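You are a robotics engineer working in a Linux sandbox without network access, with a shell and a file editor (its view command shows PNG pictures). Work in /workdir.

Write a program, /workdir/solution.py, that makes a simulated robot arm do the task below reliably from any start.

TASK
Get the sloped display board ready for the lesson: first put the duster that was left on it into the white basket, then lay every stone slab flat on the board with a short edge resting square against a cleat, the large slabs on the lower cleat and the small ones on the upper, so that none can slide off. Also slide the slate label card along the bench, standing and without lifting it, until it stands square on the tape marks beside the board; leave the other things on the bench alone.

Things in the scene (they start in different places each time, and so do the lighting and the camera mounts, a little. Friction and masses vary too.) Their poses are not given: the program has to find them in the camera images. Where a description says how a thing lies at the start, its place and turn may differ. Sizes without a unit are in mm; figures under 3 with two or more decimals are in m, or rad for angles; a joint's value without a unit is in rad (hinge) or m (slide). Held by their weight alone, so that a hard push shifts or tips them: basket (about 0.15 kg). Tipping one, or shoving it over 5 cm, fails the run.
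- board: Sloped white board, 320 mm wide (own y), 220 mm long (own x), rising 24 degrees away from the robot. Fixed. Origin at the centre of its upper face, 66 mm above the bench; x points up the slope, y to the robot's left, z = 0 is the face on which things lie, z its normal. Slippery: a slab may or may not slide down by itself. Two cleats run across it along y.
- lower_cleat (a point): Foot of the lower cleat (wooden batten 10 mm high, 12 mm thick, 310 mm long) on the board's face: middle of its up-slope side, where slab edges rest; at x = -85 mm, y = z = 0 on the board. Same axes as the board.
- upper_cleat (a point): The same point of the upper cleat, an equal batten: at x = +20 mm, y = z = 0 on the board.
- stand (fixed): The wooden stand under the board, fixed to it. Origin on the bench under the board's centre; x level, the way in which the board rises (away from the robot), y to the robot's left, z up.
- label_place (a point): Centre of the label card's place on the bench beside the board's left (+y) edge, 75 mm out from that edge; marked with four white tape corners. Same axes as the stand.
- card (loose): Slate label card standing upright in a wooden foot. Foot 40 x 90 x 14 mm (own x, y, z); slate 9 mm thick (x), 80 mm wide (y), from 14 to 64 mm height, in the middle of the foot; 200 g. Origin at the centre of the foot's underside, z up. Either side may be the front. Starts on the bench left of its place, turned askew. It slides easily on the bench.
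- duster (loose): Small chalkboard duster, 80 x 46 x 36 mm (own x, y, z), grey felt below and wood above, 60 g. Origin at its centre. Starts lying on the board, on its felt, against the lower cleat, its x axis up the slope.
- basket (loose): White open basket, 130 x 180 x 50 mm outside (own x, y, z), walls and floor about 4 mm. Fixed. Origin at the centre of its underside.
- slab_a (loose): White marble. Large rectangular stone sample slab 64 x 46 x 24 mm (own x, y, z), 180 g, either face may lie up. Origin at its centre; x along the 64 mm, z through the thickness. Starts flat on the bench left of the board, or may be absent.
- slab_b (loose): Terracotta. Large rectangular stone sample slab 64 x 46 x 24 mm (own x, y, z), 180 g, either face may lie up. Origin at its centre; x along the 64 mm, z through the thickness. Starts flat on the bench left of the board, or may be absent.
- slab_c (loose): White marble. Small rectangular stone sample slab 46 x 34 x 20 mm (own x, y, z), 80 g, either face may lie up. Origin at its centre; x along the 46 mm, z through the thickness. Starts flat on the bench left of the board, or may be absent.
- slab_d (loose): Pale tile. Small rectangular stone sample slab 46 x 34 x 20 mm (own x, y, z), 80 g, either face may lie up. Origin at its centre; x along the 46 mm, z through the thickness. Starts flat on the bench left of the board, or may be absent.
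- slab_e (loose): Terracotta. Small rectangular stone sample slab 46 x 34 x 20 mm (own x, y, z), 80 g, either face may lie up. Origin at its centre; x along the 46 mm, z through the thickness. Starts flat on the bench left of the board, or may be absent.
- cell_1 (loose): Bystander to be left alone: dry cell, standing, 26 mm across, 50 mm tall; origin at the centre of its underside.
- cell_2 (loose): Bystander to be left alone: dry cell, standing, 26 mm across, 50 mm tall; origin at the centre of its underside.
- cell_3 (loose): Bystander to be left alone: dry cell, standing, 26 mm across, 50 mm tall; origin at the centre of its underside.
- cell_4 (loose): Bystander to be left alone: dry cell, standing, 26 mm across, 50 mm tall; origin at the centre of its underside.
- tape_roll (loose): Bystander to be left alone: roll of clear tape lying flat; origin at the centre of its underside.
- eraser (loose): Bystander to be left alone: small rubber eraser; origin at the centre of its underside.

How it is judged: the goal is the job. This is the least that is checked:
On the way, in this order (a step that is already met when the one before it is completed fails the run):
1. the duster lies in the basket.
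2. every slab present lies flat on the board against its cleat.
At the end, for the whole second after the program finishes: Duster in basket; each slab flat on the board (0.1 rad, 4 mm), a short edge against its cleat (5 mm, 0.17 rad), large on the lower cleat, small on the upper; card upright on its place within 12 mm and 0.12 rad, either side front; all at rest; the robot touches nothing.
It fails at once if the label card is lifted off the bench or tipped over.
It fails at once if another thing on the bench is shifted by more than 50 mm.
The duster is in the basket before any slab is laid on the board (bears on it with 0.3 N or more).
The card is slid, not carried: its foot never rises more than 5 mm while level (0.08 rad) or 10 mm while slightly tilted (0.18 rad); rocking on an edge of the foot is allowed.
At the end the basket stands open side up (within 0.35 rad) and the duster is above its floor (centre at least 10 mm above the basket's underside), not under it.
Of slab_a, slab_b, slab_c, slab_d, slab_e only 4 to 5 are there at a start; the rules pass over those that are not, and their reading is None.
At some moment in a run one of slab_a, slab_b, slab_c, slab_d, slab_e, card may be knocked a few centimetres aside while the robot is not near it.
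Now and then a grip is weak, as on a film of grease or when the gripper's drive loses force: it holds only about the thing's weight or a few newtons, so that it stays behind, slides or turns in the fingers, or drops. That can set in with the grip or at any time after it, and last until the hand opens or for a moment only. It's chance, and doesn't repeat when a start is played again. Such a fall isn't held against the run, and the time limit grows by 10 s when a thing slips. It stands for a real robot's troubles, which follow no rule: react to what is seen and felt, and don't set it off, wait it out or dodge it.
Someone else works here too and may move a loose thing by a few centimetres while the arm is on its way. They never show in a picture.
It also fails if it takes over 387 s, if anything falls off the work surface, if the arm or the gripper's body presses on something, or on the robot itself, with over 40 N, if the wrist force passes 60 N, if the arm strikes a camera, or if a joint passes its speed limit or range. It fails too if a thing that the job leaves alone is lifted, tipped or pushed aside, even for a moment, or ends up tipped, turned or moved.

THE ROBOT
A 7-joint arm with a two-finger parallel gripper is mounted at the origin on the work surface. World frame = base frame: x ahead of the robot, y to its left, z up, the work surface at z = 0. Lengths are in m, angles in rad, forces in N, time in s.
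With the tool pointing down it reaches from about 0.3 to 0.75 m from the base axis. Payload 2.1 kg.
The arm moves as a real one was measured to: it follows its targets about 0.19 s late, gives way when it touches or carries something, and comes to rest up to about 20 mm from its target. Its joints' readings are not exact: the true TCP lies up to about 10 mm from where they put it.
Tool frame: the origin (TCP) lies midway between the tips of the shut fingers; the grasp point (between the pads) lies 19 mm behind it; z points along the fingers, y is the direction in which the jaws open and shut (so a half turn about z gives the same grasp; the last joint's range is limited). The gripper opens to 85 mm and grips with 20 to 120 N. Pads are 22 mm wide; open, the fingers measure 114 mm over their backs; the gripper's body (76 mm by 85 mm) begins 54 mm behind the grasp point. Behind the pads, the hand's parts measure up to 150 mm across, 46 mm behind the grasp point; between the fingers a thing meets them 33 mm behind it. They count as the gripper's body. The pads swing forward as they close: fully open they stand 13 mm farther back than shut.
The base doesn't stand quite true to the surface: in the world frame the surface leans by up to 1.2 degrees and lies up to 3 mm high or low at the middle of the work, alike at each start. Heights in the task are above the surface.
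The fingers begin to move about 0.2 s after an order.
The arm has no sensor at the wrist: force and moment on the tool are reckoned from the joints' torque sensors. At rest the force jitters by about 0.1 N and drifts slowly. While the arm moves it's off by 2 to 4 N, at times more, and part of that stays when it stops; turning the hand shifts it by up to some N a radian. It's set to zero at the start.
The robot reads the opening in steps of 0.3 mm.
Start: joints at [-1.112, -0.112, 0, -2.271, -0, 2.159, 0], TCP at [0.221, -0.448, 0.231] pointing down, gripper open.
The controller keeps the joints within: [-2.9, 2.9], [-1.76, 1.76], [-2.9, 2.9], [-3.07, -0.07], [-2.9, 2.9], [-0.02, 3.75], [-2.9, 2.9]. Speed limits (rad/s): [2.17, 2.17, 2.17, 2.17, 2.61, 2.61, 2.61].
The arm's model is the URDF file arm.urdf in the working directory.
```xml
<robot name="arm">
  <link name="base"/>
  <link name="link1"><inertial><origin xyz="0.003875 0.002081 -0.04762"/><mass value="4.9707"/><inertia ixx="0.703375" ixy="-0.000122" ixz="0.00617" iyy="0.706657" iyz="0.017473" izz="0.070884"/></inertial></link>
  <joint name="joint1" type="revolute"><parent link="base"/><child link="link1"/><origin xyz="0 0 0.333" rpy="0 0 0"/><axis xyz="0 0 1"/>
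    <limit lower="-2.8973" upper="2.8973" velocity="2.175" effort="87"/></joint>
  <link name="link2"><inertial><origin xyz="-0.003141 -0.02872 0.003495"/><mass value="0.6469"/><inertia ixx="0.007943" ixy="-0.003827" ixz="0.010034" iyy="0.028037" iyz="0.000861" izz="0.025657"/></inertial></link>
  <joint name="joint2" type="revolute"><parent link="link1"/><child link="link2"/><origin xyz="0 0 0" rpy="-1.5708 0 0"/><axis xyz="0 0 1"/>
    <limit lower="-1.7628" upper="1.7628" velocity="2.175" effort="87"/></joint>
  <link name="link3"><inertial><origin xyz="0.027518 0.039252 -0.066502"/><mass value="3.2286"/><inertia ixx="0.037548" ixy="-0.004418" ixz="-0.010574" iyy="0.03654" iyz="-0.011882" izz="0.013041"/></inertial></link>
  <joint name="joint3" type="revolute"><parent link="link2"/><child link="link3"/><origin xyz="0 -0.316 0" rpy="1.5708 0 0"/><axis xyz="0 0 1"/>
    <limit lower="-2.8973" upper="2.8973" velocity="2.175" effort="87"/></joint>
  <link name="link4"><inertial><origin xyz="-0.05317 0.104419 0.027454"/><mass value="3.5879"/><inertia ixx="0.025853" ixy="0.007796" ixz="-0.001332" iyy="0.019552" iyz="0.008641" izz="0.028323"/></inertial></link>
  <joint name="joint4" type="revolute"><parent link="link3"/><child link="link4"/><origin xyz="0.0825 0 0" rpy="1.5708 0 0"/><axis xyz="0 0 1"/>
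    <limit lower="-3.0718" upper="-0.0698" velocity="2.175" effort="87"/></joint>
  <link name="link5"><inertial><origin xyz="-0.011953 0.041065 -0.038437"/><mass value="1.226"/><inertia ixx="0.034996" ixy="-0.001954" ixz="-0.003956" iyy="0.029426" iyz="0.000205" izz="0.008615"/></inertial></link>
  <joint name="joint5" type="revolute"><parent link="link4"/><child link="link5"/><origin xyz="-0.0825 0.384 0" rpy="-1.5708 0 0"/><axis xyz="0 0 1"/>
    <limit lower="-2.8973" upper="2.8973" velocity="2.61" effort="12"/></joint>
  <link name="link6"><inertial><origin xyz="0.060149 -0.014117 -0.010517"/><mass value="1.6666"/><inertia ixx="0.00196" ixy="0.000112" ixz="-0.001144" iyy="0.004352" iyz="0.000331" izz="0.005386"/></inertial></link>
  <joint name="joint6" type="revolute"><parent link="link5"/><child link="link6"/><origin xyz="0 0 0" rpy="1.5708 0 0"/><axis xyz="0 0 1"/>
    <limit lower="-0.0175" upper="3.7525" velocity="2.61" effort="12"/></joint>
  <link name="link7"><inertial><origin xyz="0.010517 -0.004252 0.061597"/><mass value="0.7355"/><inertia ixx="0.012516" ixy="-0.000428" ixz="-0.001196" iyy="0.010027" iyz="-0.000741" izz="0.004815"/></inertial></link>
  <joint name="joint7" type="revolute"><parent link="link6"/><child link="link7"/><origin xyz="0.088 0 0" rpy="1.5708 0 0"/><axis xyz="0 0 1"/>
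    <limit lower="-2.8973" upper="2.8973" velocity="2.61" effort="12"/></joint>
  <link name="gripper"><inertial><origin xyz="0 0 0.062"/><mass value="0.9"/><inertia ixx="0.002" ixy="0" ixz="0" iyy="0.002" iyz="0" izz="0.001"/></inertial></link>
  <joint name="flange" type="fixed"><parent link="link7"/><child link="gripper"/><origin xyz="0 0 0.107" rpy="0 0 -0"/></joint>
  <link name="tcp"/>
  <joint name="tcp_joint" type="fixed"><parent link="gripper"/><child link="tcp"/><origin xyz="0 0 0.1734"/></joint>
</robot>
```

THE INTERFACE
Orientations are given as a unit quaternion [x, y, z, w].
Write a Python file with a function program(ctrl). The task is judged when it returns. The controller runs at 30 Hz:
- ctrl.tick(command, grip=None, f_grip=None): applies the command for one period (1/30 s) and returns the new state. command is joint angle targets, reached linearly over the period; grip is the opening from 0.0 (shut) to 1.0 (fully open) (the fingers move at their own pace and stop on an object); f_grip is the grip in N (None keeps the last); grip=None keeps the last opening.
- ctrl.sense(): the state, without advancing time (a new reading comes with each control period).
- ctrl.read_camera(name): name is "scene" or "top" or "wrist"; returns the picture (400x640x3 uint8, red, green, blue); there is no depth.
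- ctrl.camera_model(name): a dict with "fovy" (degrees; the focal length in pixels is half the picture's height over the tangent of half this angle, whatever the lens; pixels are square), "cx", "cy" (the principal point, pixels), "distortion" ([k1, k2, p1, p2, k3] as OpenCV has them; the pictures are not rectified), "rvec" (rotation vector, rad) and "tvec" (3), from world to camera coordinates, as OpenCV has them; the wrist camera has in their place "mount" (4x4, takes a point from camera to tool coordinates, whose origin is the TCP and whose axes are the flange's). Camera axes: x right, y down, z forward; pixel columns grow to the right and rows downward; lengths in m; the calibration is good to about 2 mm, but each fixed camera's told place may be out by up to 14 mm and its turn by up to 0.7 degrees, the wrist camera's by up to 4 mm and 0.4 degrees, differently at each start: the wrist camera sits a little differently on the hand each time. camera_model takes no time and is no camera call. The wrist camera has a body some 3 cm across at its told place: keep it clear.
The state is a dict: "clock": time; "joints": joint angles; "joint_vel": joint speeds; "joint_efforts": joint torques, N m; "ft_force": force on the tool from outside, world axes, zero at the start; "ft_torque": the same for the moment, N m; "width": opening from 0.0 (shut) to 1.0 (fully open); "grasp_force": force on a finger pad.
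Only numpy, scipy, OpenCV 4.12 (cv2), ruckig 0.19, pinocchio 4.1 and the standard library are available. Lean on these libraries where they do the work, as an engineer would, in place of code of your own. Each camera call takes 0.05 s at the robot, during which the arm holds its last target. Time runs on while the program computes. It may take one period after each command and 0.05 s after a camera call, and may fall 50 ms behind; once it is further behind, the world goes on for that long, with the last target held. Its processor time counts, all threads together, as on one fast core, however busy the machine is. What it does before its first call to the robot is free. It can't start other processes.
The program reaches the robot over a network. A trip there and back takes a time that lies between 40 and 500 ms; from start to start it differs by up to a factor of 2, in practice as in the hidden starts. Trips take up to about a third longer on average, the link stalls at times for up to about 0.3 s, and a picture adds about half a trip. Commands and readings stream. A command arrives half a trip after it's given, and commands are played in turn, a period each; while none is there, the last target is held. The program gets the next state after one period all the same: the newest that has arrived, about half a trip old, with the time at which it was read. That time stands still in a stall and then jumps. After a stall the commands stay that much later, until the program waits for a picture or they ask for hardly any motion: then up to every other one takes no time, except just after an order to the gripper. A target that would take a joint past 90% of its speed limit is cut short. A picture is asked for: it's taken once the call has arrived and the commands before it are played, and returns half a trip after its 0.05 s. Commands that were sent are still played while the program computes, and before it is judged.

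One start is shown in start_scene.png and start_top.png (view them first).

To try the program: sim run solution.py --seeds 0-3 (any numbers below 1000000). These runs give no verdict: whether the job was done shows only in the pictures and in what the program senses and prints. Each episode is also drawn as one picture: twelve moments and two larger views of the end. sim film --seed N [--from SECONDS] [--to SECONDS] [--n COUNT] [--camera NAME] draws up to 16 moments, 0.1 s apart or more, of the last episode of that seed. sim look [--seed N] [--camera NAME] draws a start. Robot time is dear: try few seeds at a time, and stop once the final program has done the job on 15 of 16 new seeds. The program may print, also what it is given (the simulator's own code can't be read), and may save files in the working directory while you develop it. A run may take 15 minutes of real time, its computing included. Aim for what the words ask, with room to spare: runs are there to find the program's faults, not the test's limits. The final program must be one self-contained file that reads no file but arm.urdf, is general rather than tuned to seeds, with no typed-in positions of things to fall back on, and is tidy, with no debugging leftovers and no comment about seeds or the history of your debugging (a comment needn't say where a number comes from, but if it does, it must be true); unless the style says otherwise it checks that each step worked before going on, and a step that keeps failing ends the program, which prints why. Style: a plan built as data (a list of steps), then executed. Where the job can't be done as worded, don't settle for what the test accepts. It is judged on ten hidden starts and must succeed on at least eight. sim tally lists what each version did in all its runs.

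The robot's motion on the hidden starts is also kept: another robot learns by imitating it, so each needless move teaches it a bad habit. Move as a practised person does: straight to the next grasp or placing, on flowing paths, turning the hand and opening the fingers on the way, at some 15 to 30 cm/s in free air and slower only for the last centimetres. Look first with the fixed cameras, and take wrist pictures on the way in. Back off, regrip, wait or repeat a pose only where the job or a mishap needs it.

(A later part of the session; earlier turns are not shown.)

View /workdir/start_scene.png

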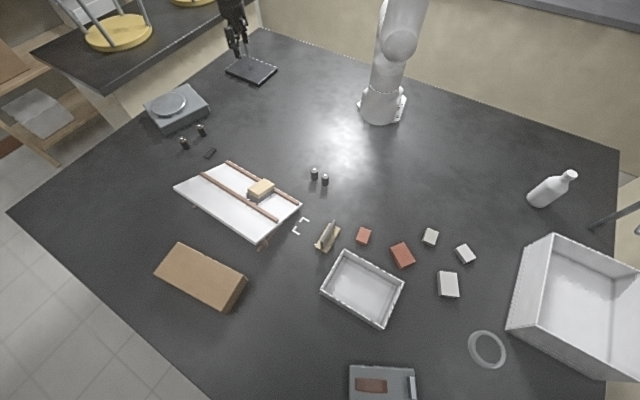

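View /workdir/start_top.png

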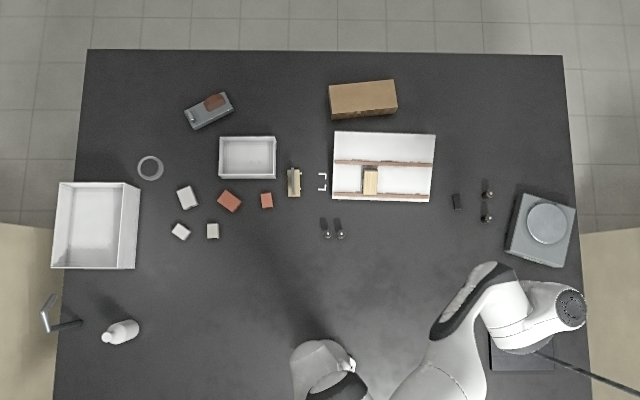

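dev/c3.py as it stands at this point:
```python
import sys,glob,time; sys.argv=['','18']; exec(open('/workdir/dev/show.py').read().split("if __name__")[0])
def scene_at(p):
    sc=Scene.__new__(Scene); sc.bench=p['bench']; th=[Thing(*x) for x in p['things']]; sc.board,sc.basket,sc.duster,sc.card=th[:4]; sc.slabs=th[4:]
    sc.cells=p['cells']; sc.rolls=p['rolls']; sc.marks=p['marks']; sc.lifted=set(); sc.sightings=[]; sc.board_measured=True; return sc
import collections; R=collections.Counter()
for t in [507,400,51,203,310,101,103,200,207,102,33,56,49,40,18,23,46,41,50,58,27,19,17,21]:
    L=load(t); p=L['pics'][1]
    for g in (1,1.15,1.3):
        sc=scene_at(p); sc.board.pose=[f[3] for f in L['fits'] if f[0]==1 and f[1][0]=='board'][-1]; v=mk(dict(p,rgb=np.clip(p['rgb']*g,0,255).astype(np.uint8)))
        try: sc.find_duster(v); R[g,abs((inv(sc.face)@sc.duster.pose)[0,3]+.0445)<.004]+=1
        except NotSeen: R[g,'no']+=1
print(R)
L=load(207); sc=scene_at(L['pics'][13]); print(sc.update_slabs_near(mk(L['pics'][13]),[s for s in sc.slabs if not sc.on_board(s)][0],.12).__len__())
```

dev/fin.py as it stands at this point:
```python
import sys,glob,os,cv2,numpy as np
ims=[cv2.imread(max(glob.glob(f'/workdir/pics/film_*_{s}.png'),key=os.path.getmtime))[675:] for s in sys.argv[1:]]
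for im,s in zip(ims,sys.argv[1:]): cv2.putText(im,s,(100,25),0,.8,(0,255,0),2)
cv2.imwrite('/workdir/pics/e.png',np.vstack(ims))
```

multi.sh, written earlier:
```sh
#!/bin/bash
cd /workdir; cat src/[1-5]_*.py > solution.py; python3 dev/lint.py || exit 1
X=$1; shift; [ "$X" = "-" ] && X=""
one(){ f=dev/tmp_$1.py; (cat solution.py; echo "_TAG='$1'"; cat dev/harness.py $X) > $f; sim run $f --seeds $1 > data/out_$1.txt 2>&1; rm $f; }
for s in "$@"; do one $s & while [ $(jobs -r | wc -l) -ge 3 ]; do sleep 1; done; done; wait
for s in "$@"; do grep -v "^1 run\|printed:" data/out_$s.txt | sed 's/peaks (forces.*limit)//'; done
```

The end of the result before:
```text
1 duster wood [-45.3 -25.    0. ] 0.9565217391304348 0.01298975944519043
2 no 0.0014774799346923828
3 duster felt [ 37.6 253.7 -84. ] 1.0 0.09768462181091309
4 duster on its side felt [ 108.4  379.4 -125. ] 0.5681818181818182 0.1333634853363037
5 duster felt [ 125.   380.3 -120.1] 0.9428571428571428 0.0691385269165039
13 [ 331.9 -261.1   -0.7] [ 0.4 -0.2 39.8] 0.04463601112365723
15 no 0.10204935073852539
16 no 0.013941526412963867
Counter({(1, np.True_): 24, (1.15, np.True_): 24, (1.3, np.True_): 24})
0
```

```bash
cd /workdir; cat dev/c1.py - > dev/c3.py <<'E'
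L=load(207); sc=scene_at(L['pics'][15]); print('207 clipped slab found:',len(sc.update_slabs_near(mk(L['pics'][15]),[s for s in sc.slabs if not sc.on_board(s)][0],.12)))
E
python3 dev/c3.py; dev/multi.sh dev/blind.py 602 40; md5sum solution.py; sim run solution.py --seeds 700-703 2>&1 | sed 's/peaks (forces.*limit)//' | grep -v drawn; python3 dev/fin.py 700 701 702 703; sim tally | tail -1
```

View /workdir/pics/e.png

```text
207 clipped slab found: 1
seed 602: ran (16.57 s, 0.57 s of it while the program computed)
  : {'wrist_N': 8.94, 'joint_speed': 0.52}
    12.5 The board is ready.
seed 602 drawn, picture: /workdir/pics/film_163_602.png
seed 40: ran (14.9 s, 0.53 s of it while the program computed)
  : {'wrist_N': 7.56, 'joint_speed': 0.55}
    11.7 The board is ready.
seed 40 drawn, picture: /workdir/pics/film_164_40.png
4745ec0667e611a5a82543e840fe0dd8  solution.py
seed 700: ran (72.47 s, 0.8 s of it while the program computed)
  : {'wrist_N': 18.56, 'joint_speed': 0.57}; upsets: ['basket was moved 31 mm at 6.7 s', 'card knocked at 42.5 s']
  printed:
    Stopped: something that has to stay where it is stands on the tape marks.
seed 701: ran (72.76 s, 0.99 s of it while the program computed)
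  : {'wrist_N': 14.24, 'joint_speed': 0.55}; upsets: ['basket was moved 23 mm at 7.5 s', 'card knocked at 25.3 s']
  printed:
    The board is ready.
seed 702: ran (79.43 s, 1.2 s of it while the program computed)
  : {'wrist_N': 14.28, 'joint_speed': 0.57}; upsets: ['slab_e knocked at 55.2 s']
  printed:
    Trying to lay a small red slab: the slab is not in sight.
    The board is ready.
seed 703: ran (71.22 s, 1.15 s of it while the program computed)
  : {'wrist_N': 15.32, 'joint_speed': 0.55}
  printed:
    The board is ready.
4 run
version 64, solution.py as it stands: 4 runs, on seeds 700-703; peak wrist force 19 N, highest fall 1 mm, largest shift of a thing to be left alone 0 mm
```

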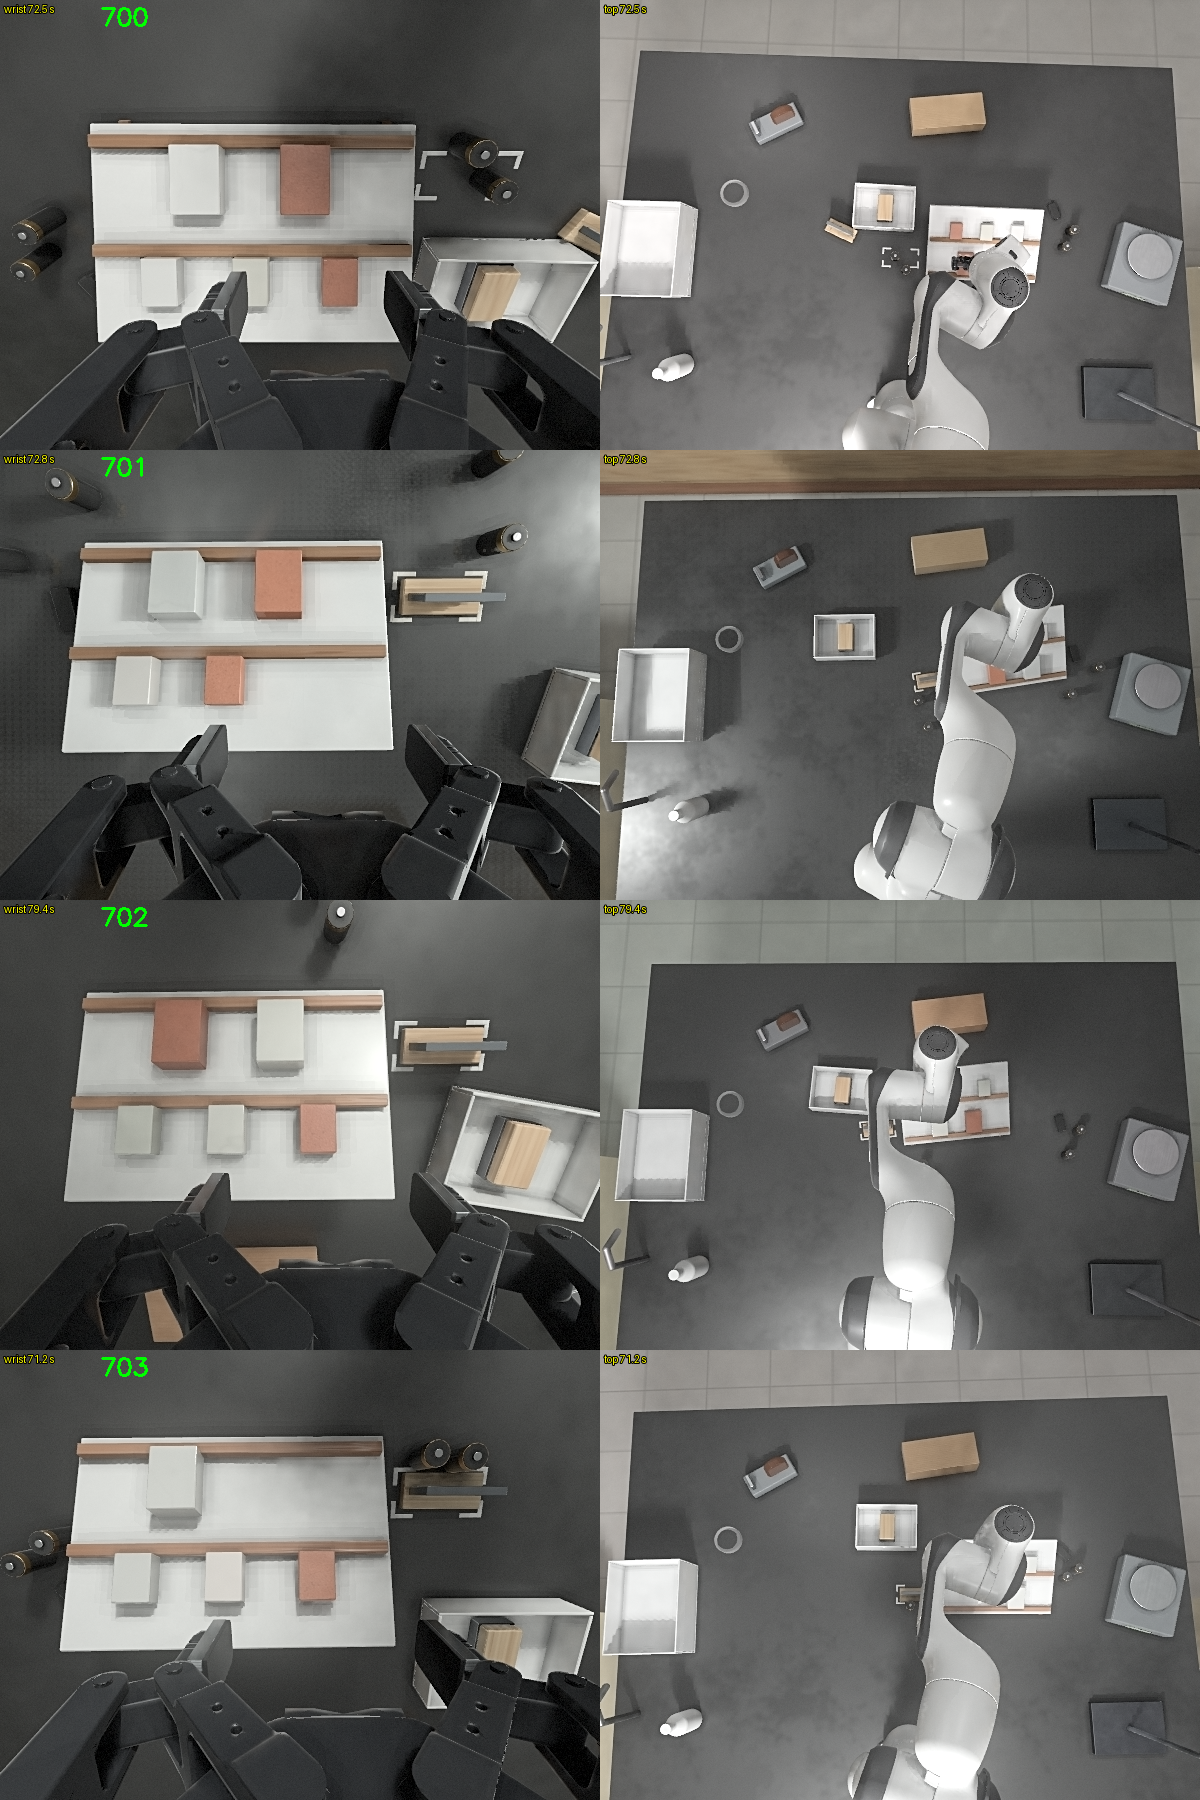

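```bash
cd /workdir; sim run solution.py --seeds 704-707 2>&1 | sed 's/peaks (forces.*limit)//' | grep -v drawn; python3 dev/fin.py 704 705 706 707; sim tally | tail -1
```

View /workdir/pics/e.png

```text
seed 704: ran (83.83 s, 1.47 s of it while the program computed)
  : {'wrist_N': 14.98, 'joint_speed': 0.53}; upsets: ['basket was moved 15 mm at 7.6 s', 'slab_b knocked at 29.4 s']
  printed:
    The board is ready.
seed 705: ran (69.61 s, 1.45 s of it while the program computed)
  : {'wrist_N': 17.02, 'joint_speed': 0.54}; upsets: ['basket was moved 32 mm at 5.4 s', 'slab_a knocked at 49.3 s']
  printed:
    The board is ready.
seed 706: ran (85.98 s, 1.39 s of it while the program computed)
  : {'wrist_N': 15.07, 'joint_speed': 0.57}; upsets: ['card knocked at 22.7 s']
  printed:
    The board is ready.
seed 707: ran (84.07 s, 1.31 s of it while the program computed)
  : {'wrist_N': 16.27, 'joint_speed': 0.51}; upsets: ['card knocked at 29.6 s']
  printed:
    The board is ready.
4 run
version 64, solution.py as it stands: 8 runs, on seeds 700-707; peak wrist force 19 N, highest fall 2 mm, largest shift of a thing to be left alone 0 mm
```

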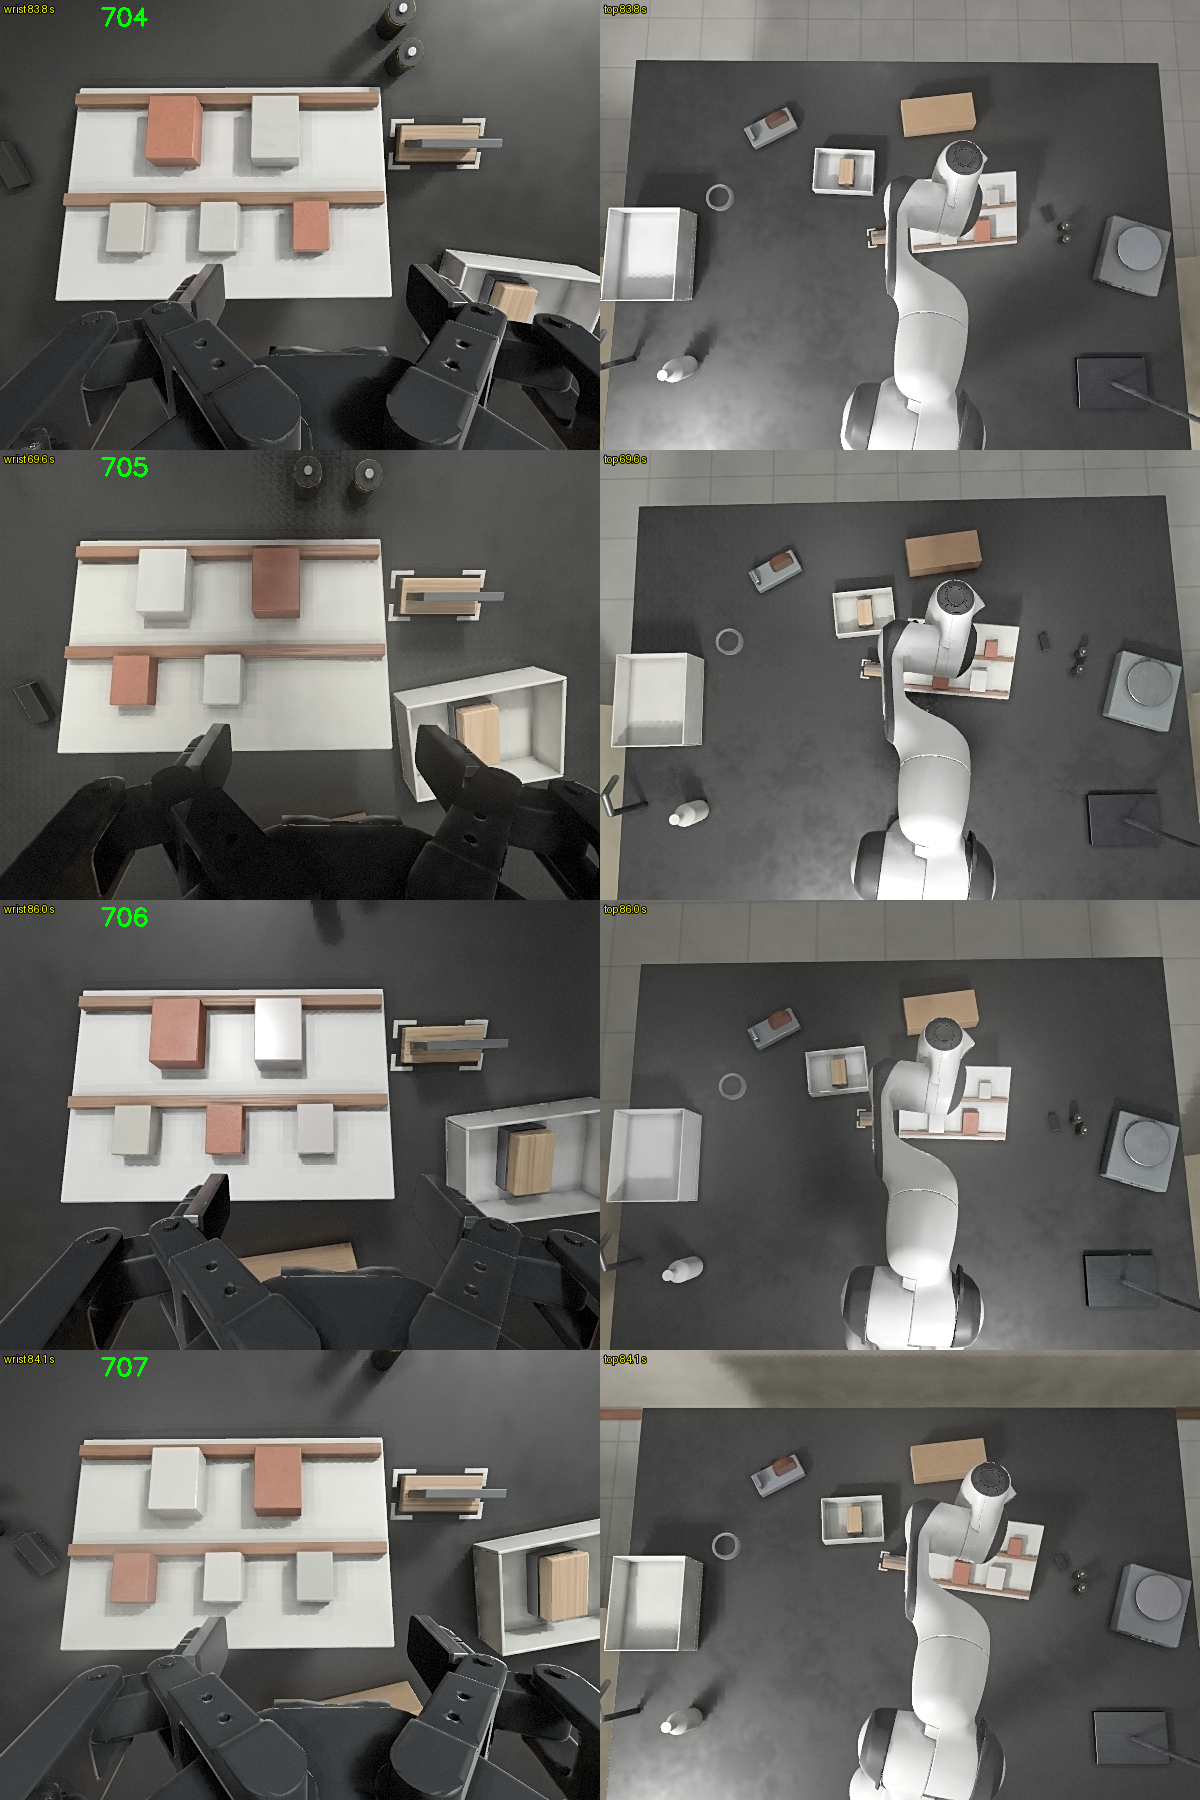

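```bash
cd /workdir; sim run solution.py --seeds 708-711 2>&1 | sed 's/peaks (forces.*limit)//' | grep -v drawn; python3 dev/fin.py 708 709 710 711; sim tally | tail -1
```

View /workdir/pics/e.png

```text
seed 708: ran (82.45 s, 2.08 s of it while the program computed)
  : {'wrist_N': 13.51, 'joint_speed': 0.48}; upsets: ['slab_b knocked at 35.2 s']
  printed:
    The board is ready.
seed 709: ran (84.77 s, 1.71 s of it while the program computed)
  : {'wrist_N': 13.14, 'joint_speed': 0.54}; upsets: ['basket was moved 29 mm at 7.8 s', 'slab_e knocked at 53.4 s']
  printed:
    Trying to lay a small pale slab: it slipped out of the fingers.
    The basket stood on the tape marks; slid it 25 mm aside.
    The board is ready.
seed 710: ran (74.65 s, 1.18 s of it while the program computed)
  : {'wrist_N': 12.7, 'joint_speed': 0.54}; upsets: ['card knocked at 46.2 s']
  printed:
    The board is ready.
seed 711: ran (71.38 s, 1.08 s of it while the program computed)
  : {'wrist_N': 14.51, 'joint_speed': 0.52}; upsets: ['basket was moved 17 mm at 7.3 s']
  printed:
    The board is ready.
4 run
version 64, solution.py as it stands: 12 runs, on seeds 700-711; peak wrist force 19 N, highest fall 2 mm, largest shift of a thing to be left alone 0 mm
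```

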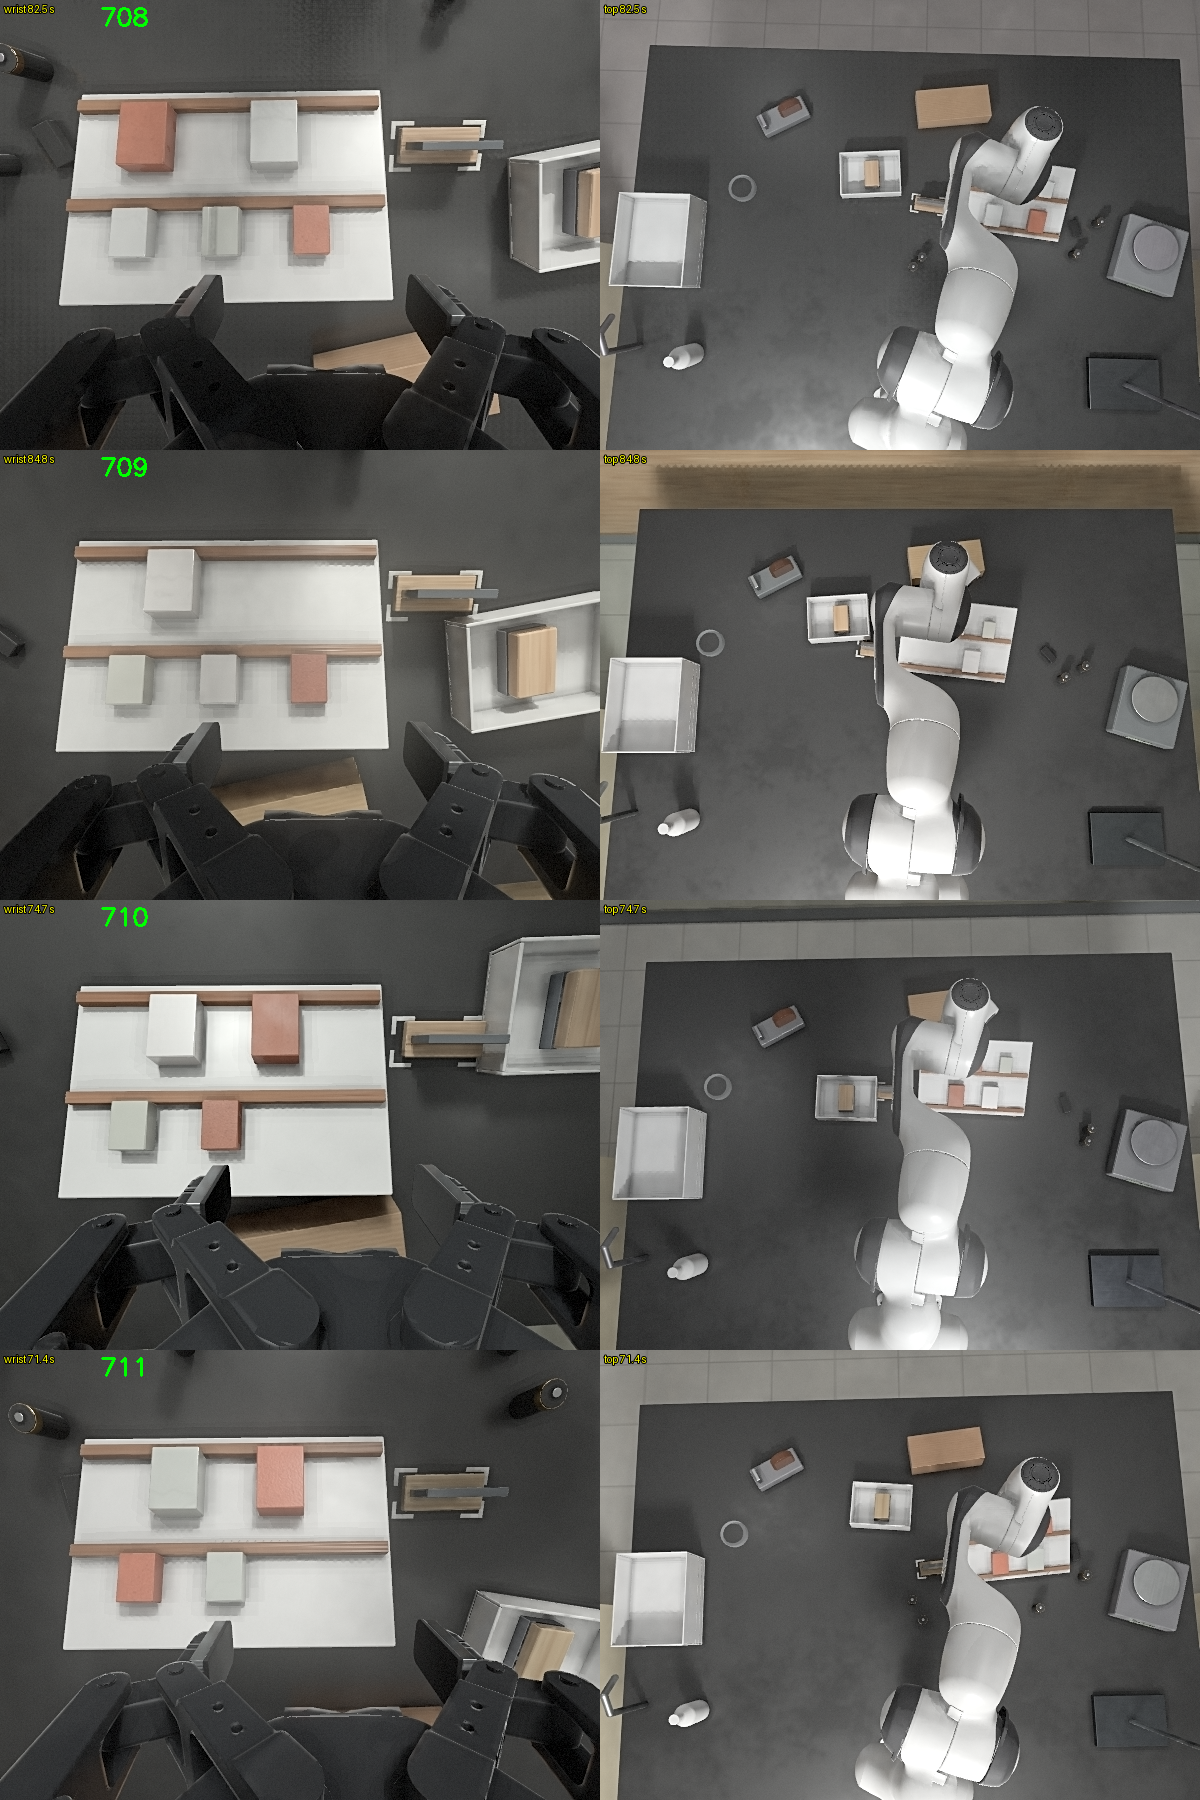

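```bash
cd /workdir; sim run solution.py --seeds 712-715 2>&1 | sed 's/peaks (forces.*limit)//' | grep -v drawn; python3 dev/fin.py 712 713 714 715; sim tally | tail -1; md5sum solution.py; wc -l solution.py; grep -n "#" solution.py | grep -v "# ---" | cut -c1-150; grep -n "open(\|pickle\|print(" solution.py | cut -c1-130
```

View /workdir/pics/e.png

```text
seed 712: ran (61.86 s, 0.77 s of it while the program computed)
  : {'wrist_N': 12.25, 'joint_speed': 0.55}; upsets: ['basket was moved 18 mm at 7.2 s']
  printed:
    Stopped: the basket covers the tape marks, and it may not be moved far enough to free them.
seed 713: ran (66.53 s, 1.48 s of it while the program computed)
  : {'wrist_N': 13.7, 'joint_speed': 0.55}; upsets: ['basket was moved 25 mm at 7.3 s']
  printed:
    The board is ready.
seed 714: ran (70.83 s, 0.9 s of it while the program computed)
  : {'wrist_N': 15.64, 'joint_speed': 0.47}
  printed:
    The board is ready.
seed 715: ran (69.45 s, 1.68 s of it while the program computed)
  : {'wrist_N': 15.93, 'joint_speed': 0.56}; upsets: ['basket was moved 33 mm at 7.7 s']
  printed:
    The board is ready.
4 run
version 64, solution.py as it stands: 16 runs, on seeds 700-715; peak wrist force 19 N, highest fall 2 mm, largest shift of a thing to be left alone 0 mm
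4745ec0667e611a5a82543e840fe0dd8  solution.py
1812 solution.py
32:    "duster": np.array([0.076, 0.043, 0.036]),      # its wooden back; the felt is a little larger
40:for _kind in ("large", "small"):                    # a slab that has fallen may stand on an edge
160:FACE = frame(z=0.066, pitch=-SLOPE)                 # the board's face, in the stand's frame
161:FLIP = frame(roll=np.pi)                            # tool frame <-> hand frame (z up, away from the fingers)
166:# Pairs of points across an outline: `feature` is higher inside than at the lower of the two outside.
169:BEVEL = np.array([0.0007, 0.0007, 0.0003])          # by which rounded edges make a block look smaller
247:# How far a fit may move a pose: x, y, z, then turns about x, y, z.
269:        # Over the dark bench the picture is exposed so long that a terracotta slab's red is clipped.
271:        # Colour is blurred in the pictures, so brightness carries the outlines.
451:    pose: np.ndarray        # origin at the centre of the underside
548:# The arm behaves like a soft spring with joint friction; these figures were fitted to its logged motion.
557:FAST, APPROACH, SLIDING, GENTLE = 0.28, 0.16, 0.12, 0.035       # m/s
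558:TURN_RADIUS = 0.22                                              # path length counted per radian
561:# A straight piece of path to a hand pose. It starts when `blend` metres of the one before are left.
562:# Over it, the force that the hand exerts changes to `push`.
595:        self.q = np.array(self.state["joints"])     # where the arm is meant to be
597:        self.offsets = np.zeros(7)                  # true joint angles less their readings
600:        self.weight = 0.0                           # of what is carried
847:        self.sightings, self.gripped = [], []       # not yet taken into the calibration
848:        self.cell_views = []                        # to be searched for cells once the cameras agree
852:        self.marks = None                           # in the stand's frame
855:        self.lifted = set()                         # things that may have fallen, anywhere and any way up
911:    # -- places and relations
937:        clearance = local[0, 3] - slab.size[0] / 2 - CLEAT_X[slab.kind]     # below zero by measuring error only
956:    # -- finding things
971:        with suppress(NotSeen):                     # in glare it is left to the wrist camera, from over the board
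1268:        # Where an end of the path is tight, the room has to grow with the distance from it.
1297:LEAN = np.radians(12)       # things are taken with the hand leaning by half the board's slope
1298:REACH = 0.745               # of the flange, from the base's axis
1319:        self.carried, self.held = None, None        # the thing being carried, and its pose in the hand
1324:    # -- moving and gripping
1397:    # -- the duster
1432:    # -- the slabs
1491:        # The board's place is known here only through the arm's readings; the last step checks more closely.
1547:    # -- sliding along the bench
1557:        # Start from the arm's present aim and push, and fade into the path.
1707:    # -- checking, and mishaps
1473:                self.move_into_the_open(slab)
1503:    def move_into_the_open(self, slab):
1636:        print(f"The basket stood on the tape marks; slid it {gap(basket.pose, before) * 1e3:.0f} mm aside.")
1705:            print(f"The card is {offset * 1e3:.0f} mm off its marks, to keep clear of a thing that stands there.")
1793:            print(f"Trying to {step.title}: {error}.")
1808:        print("Stopped: things keep ending up out of place." if make_plan(job) else "The board is ready.")
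1810:        print(f"Stopped: {reason}.")
```

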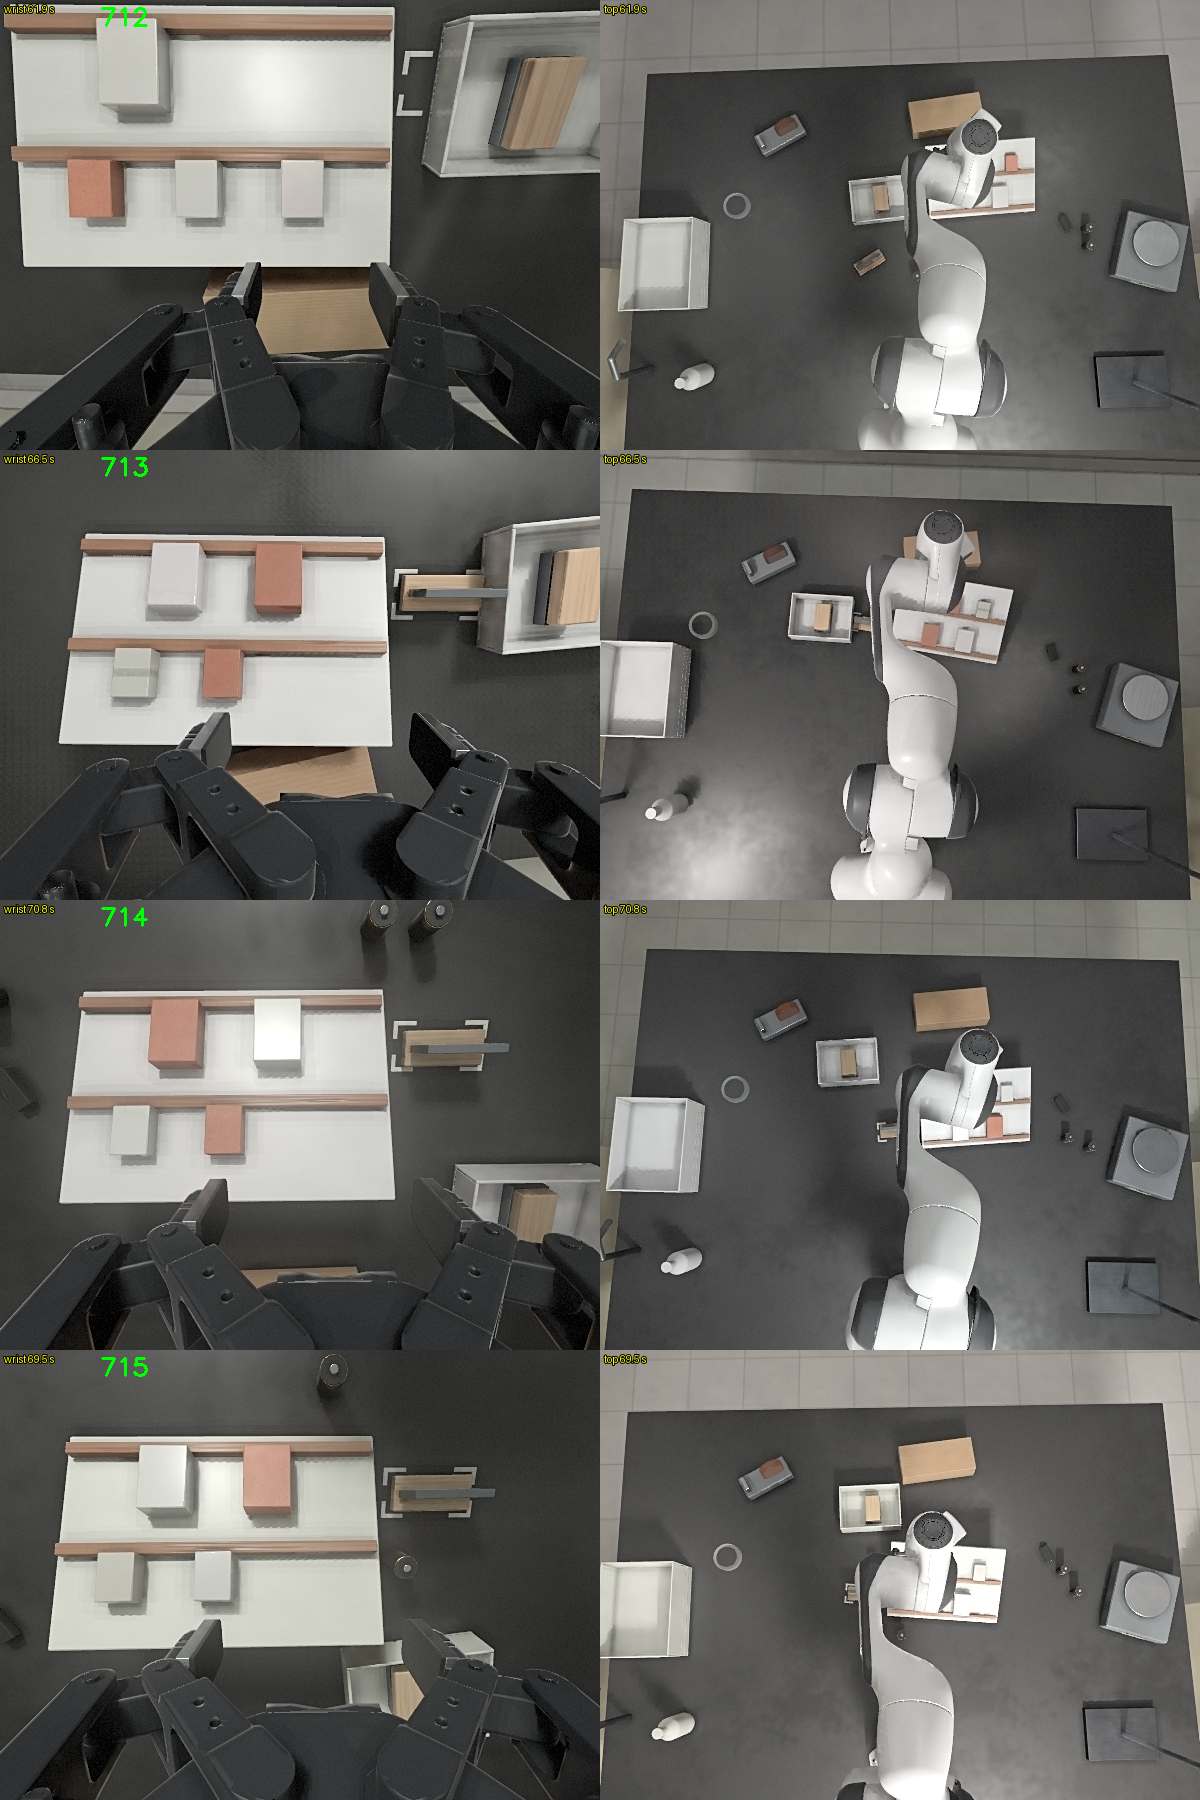

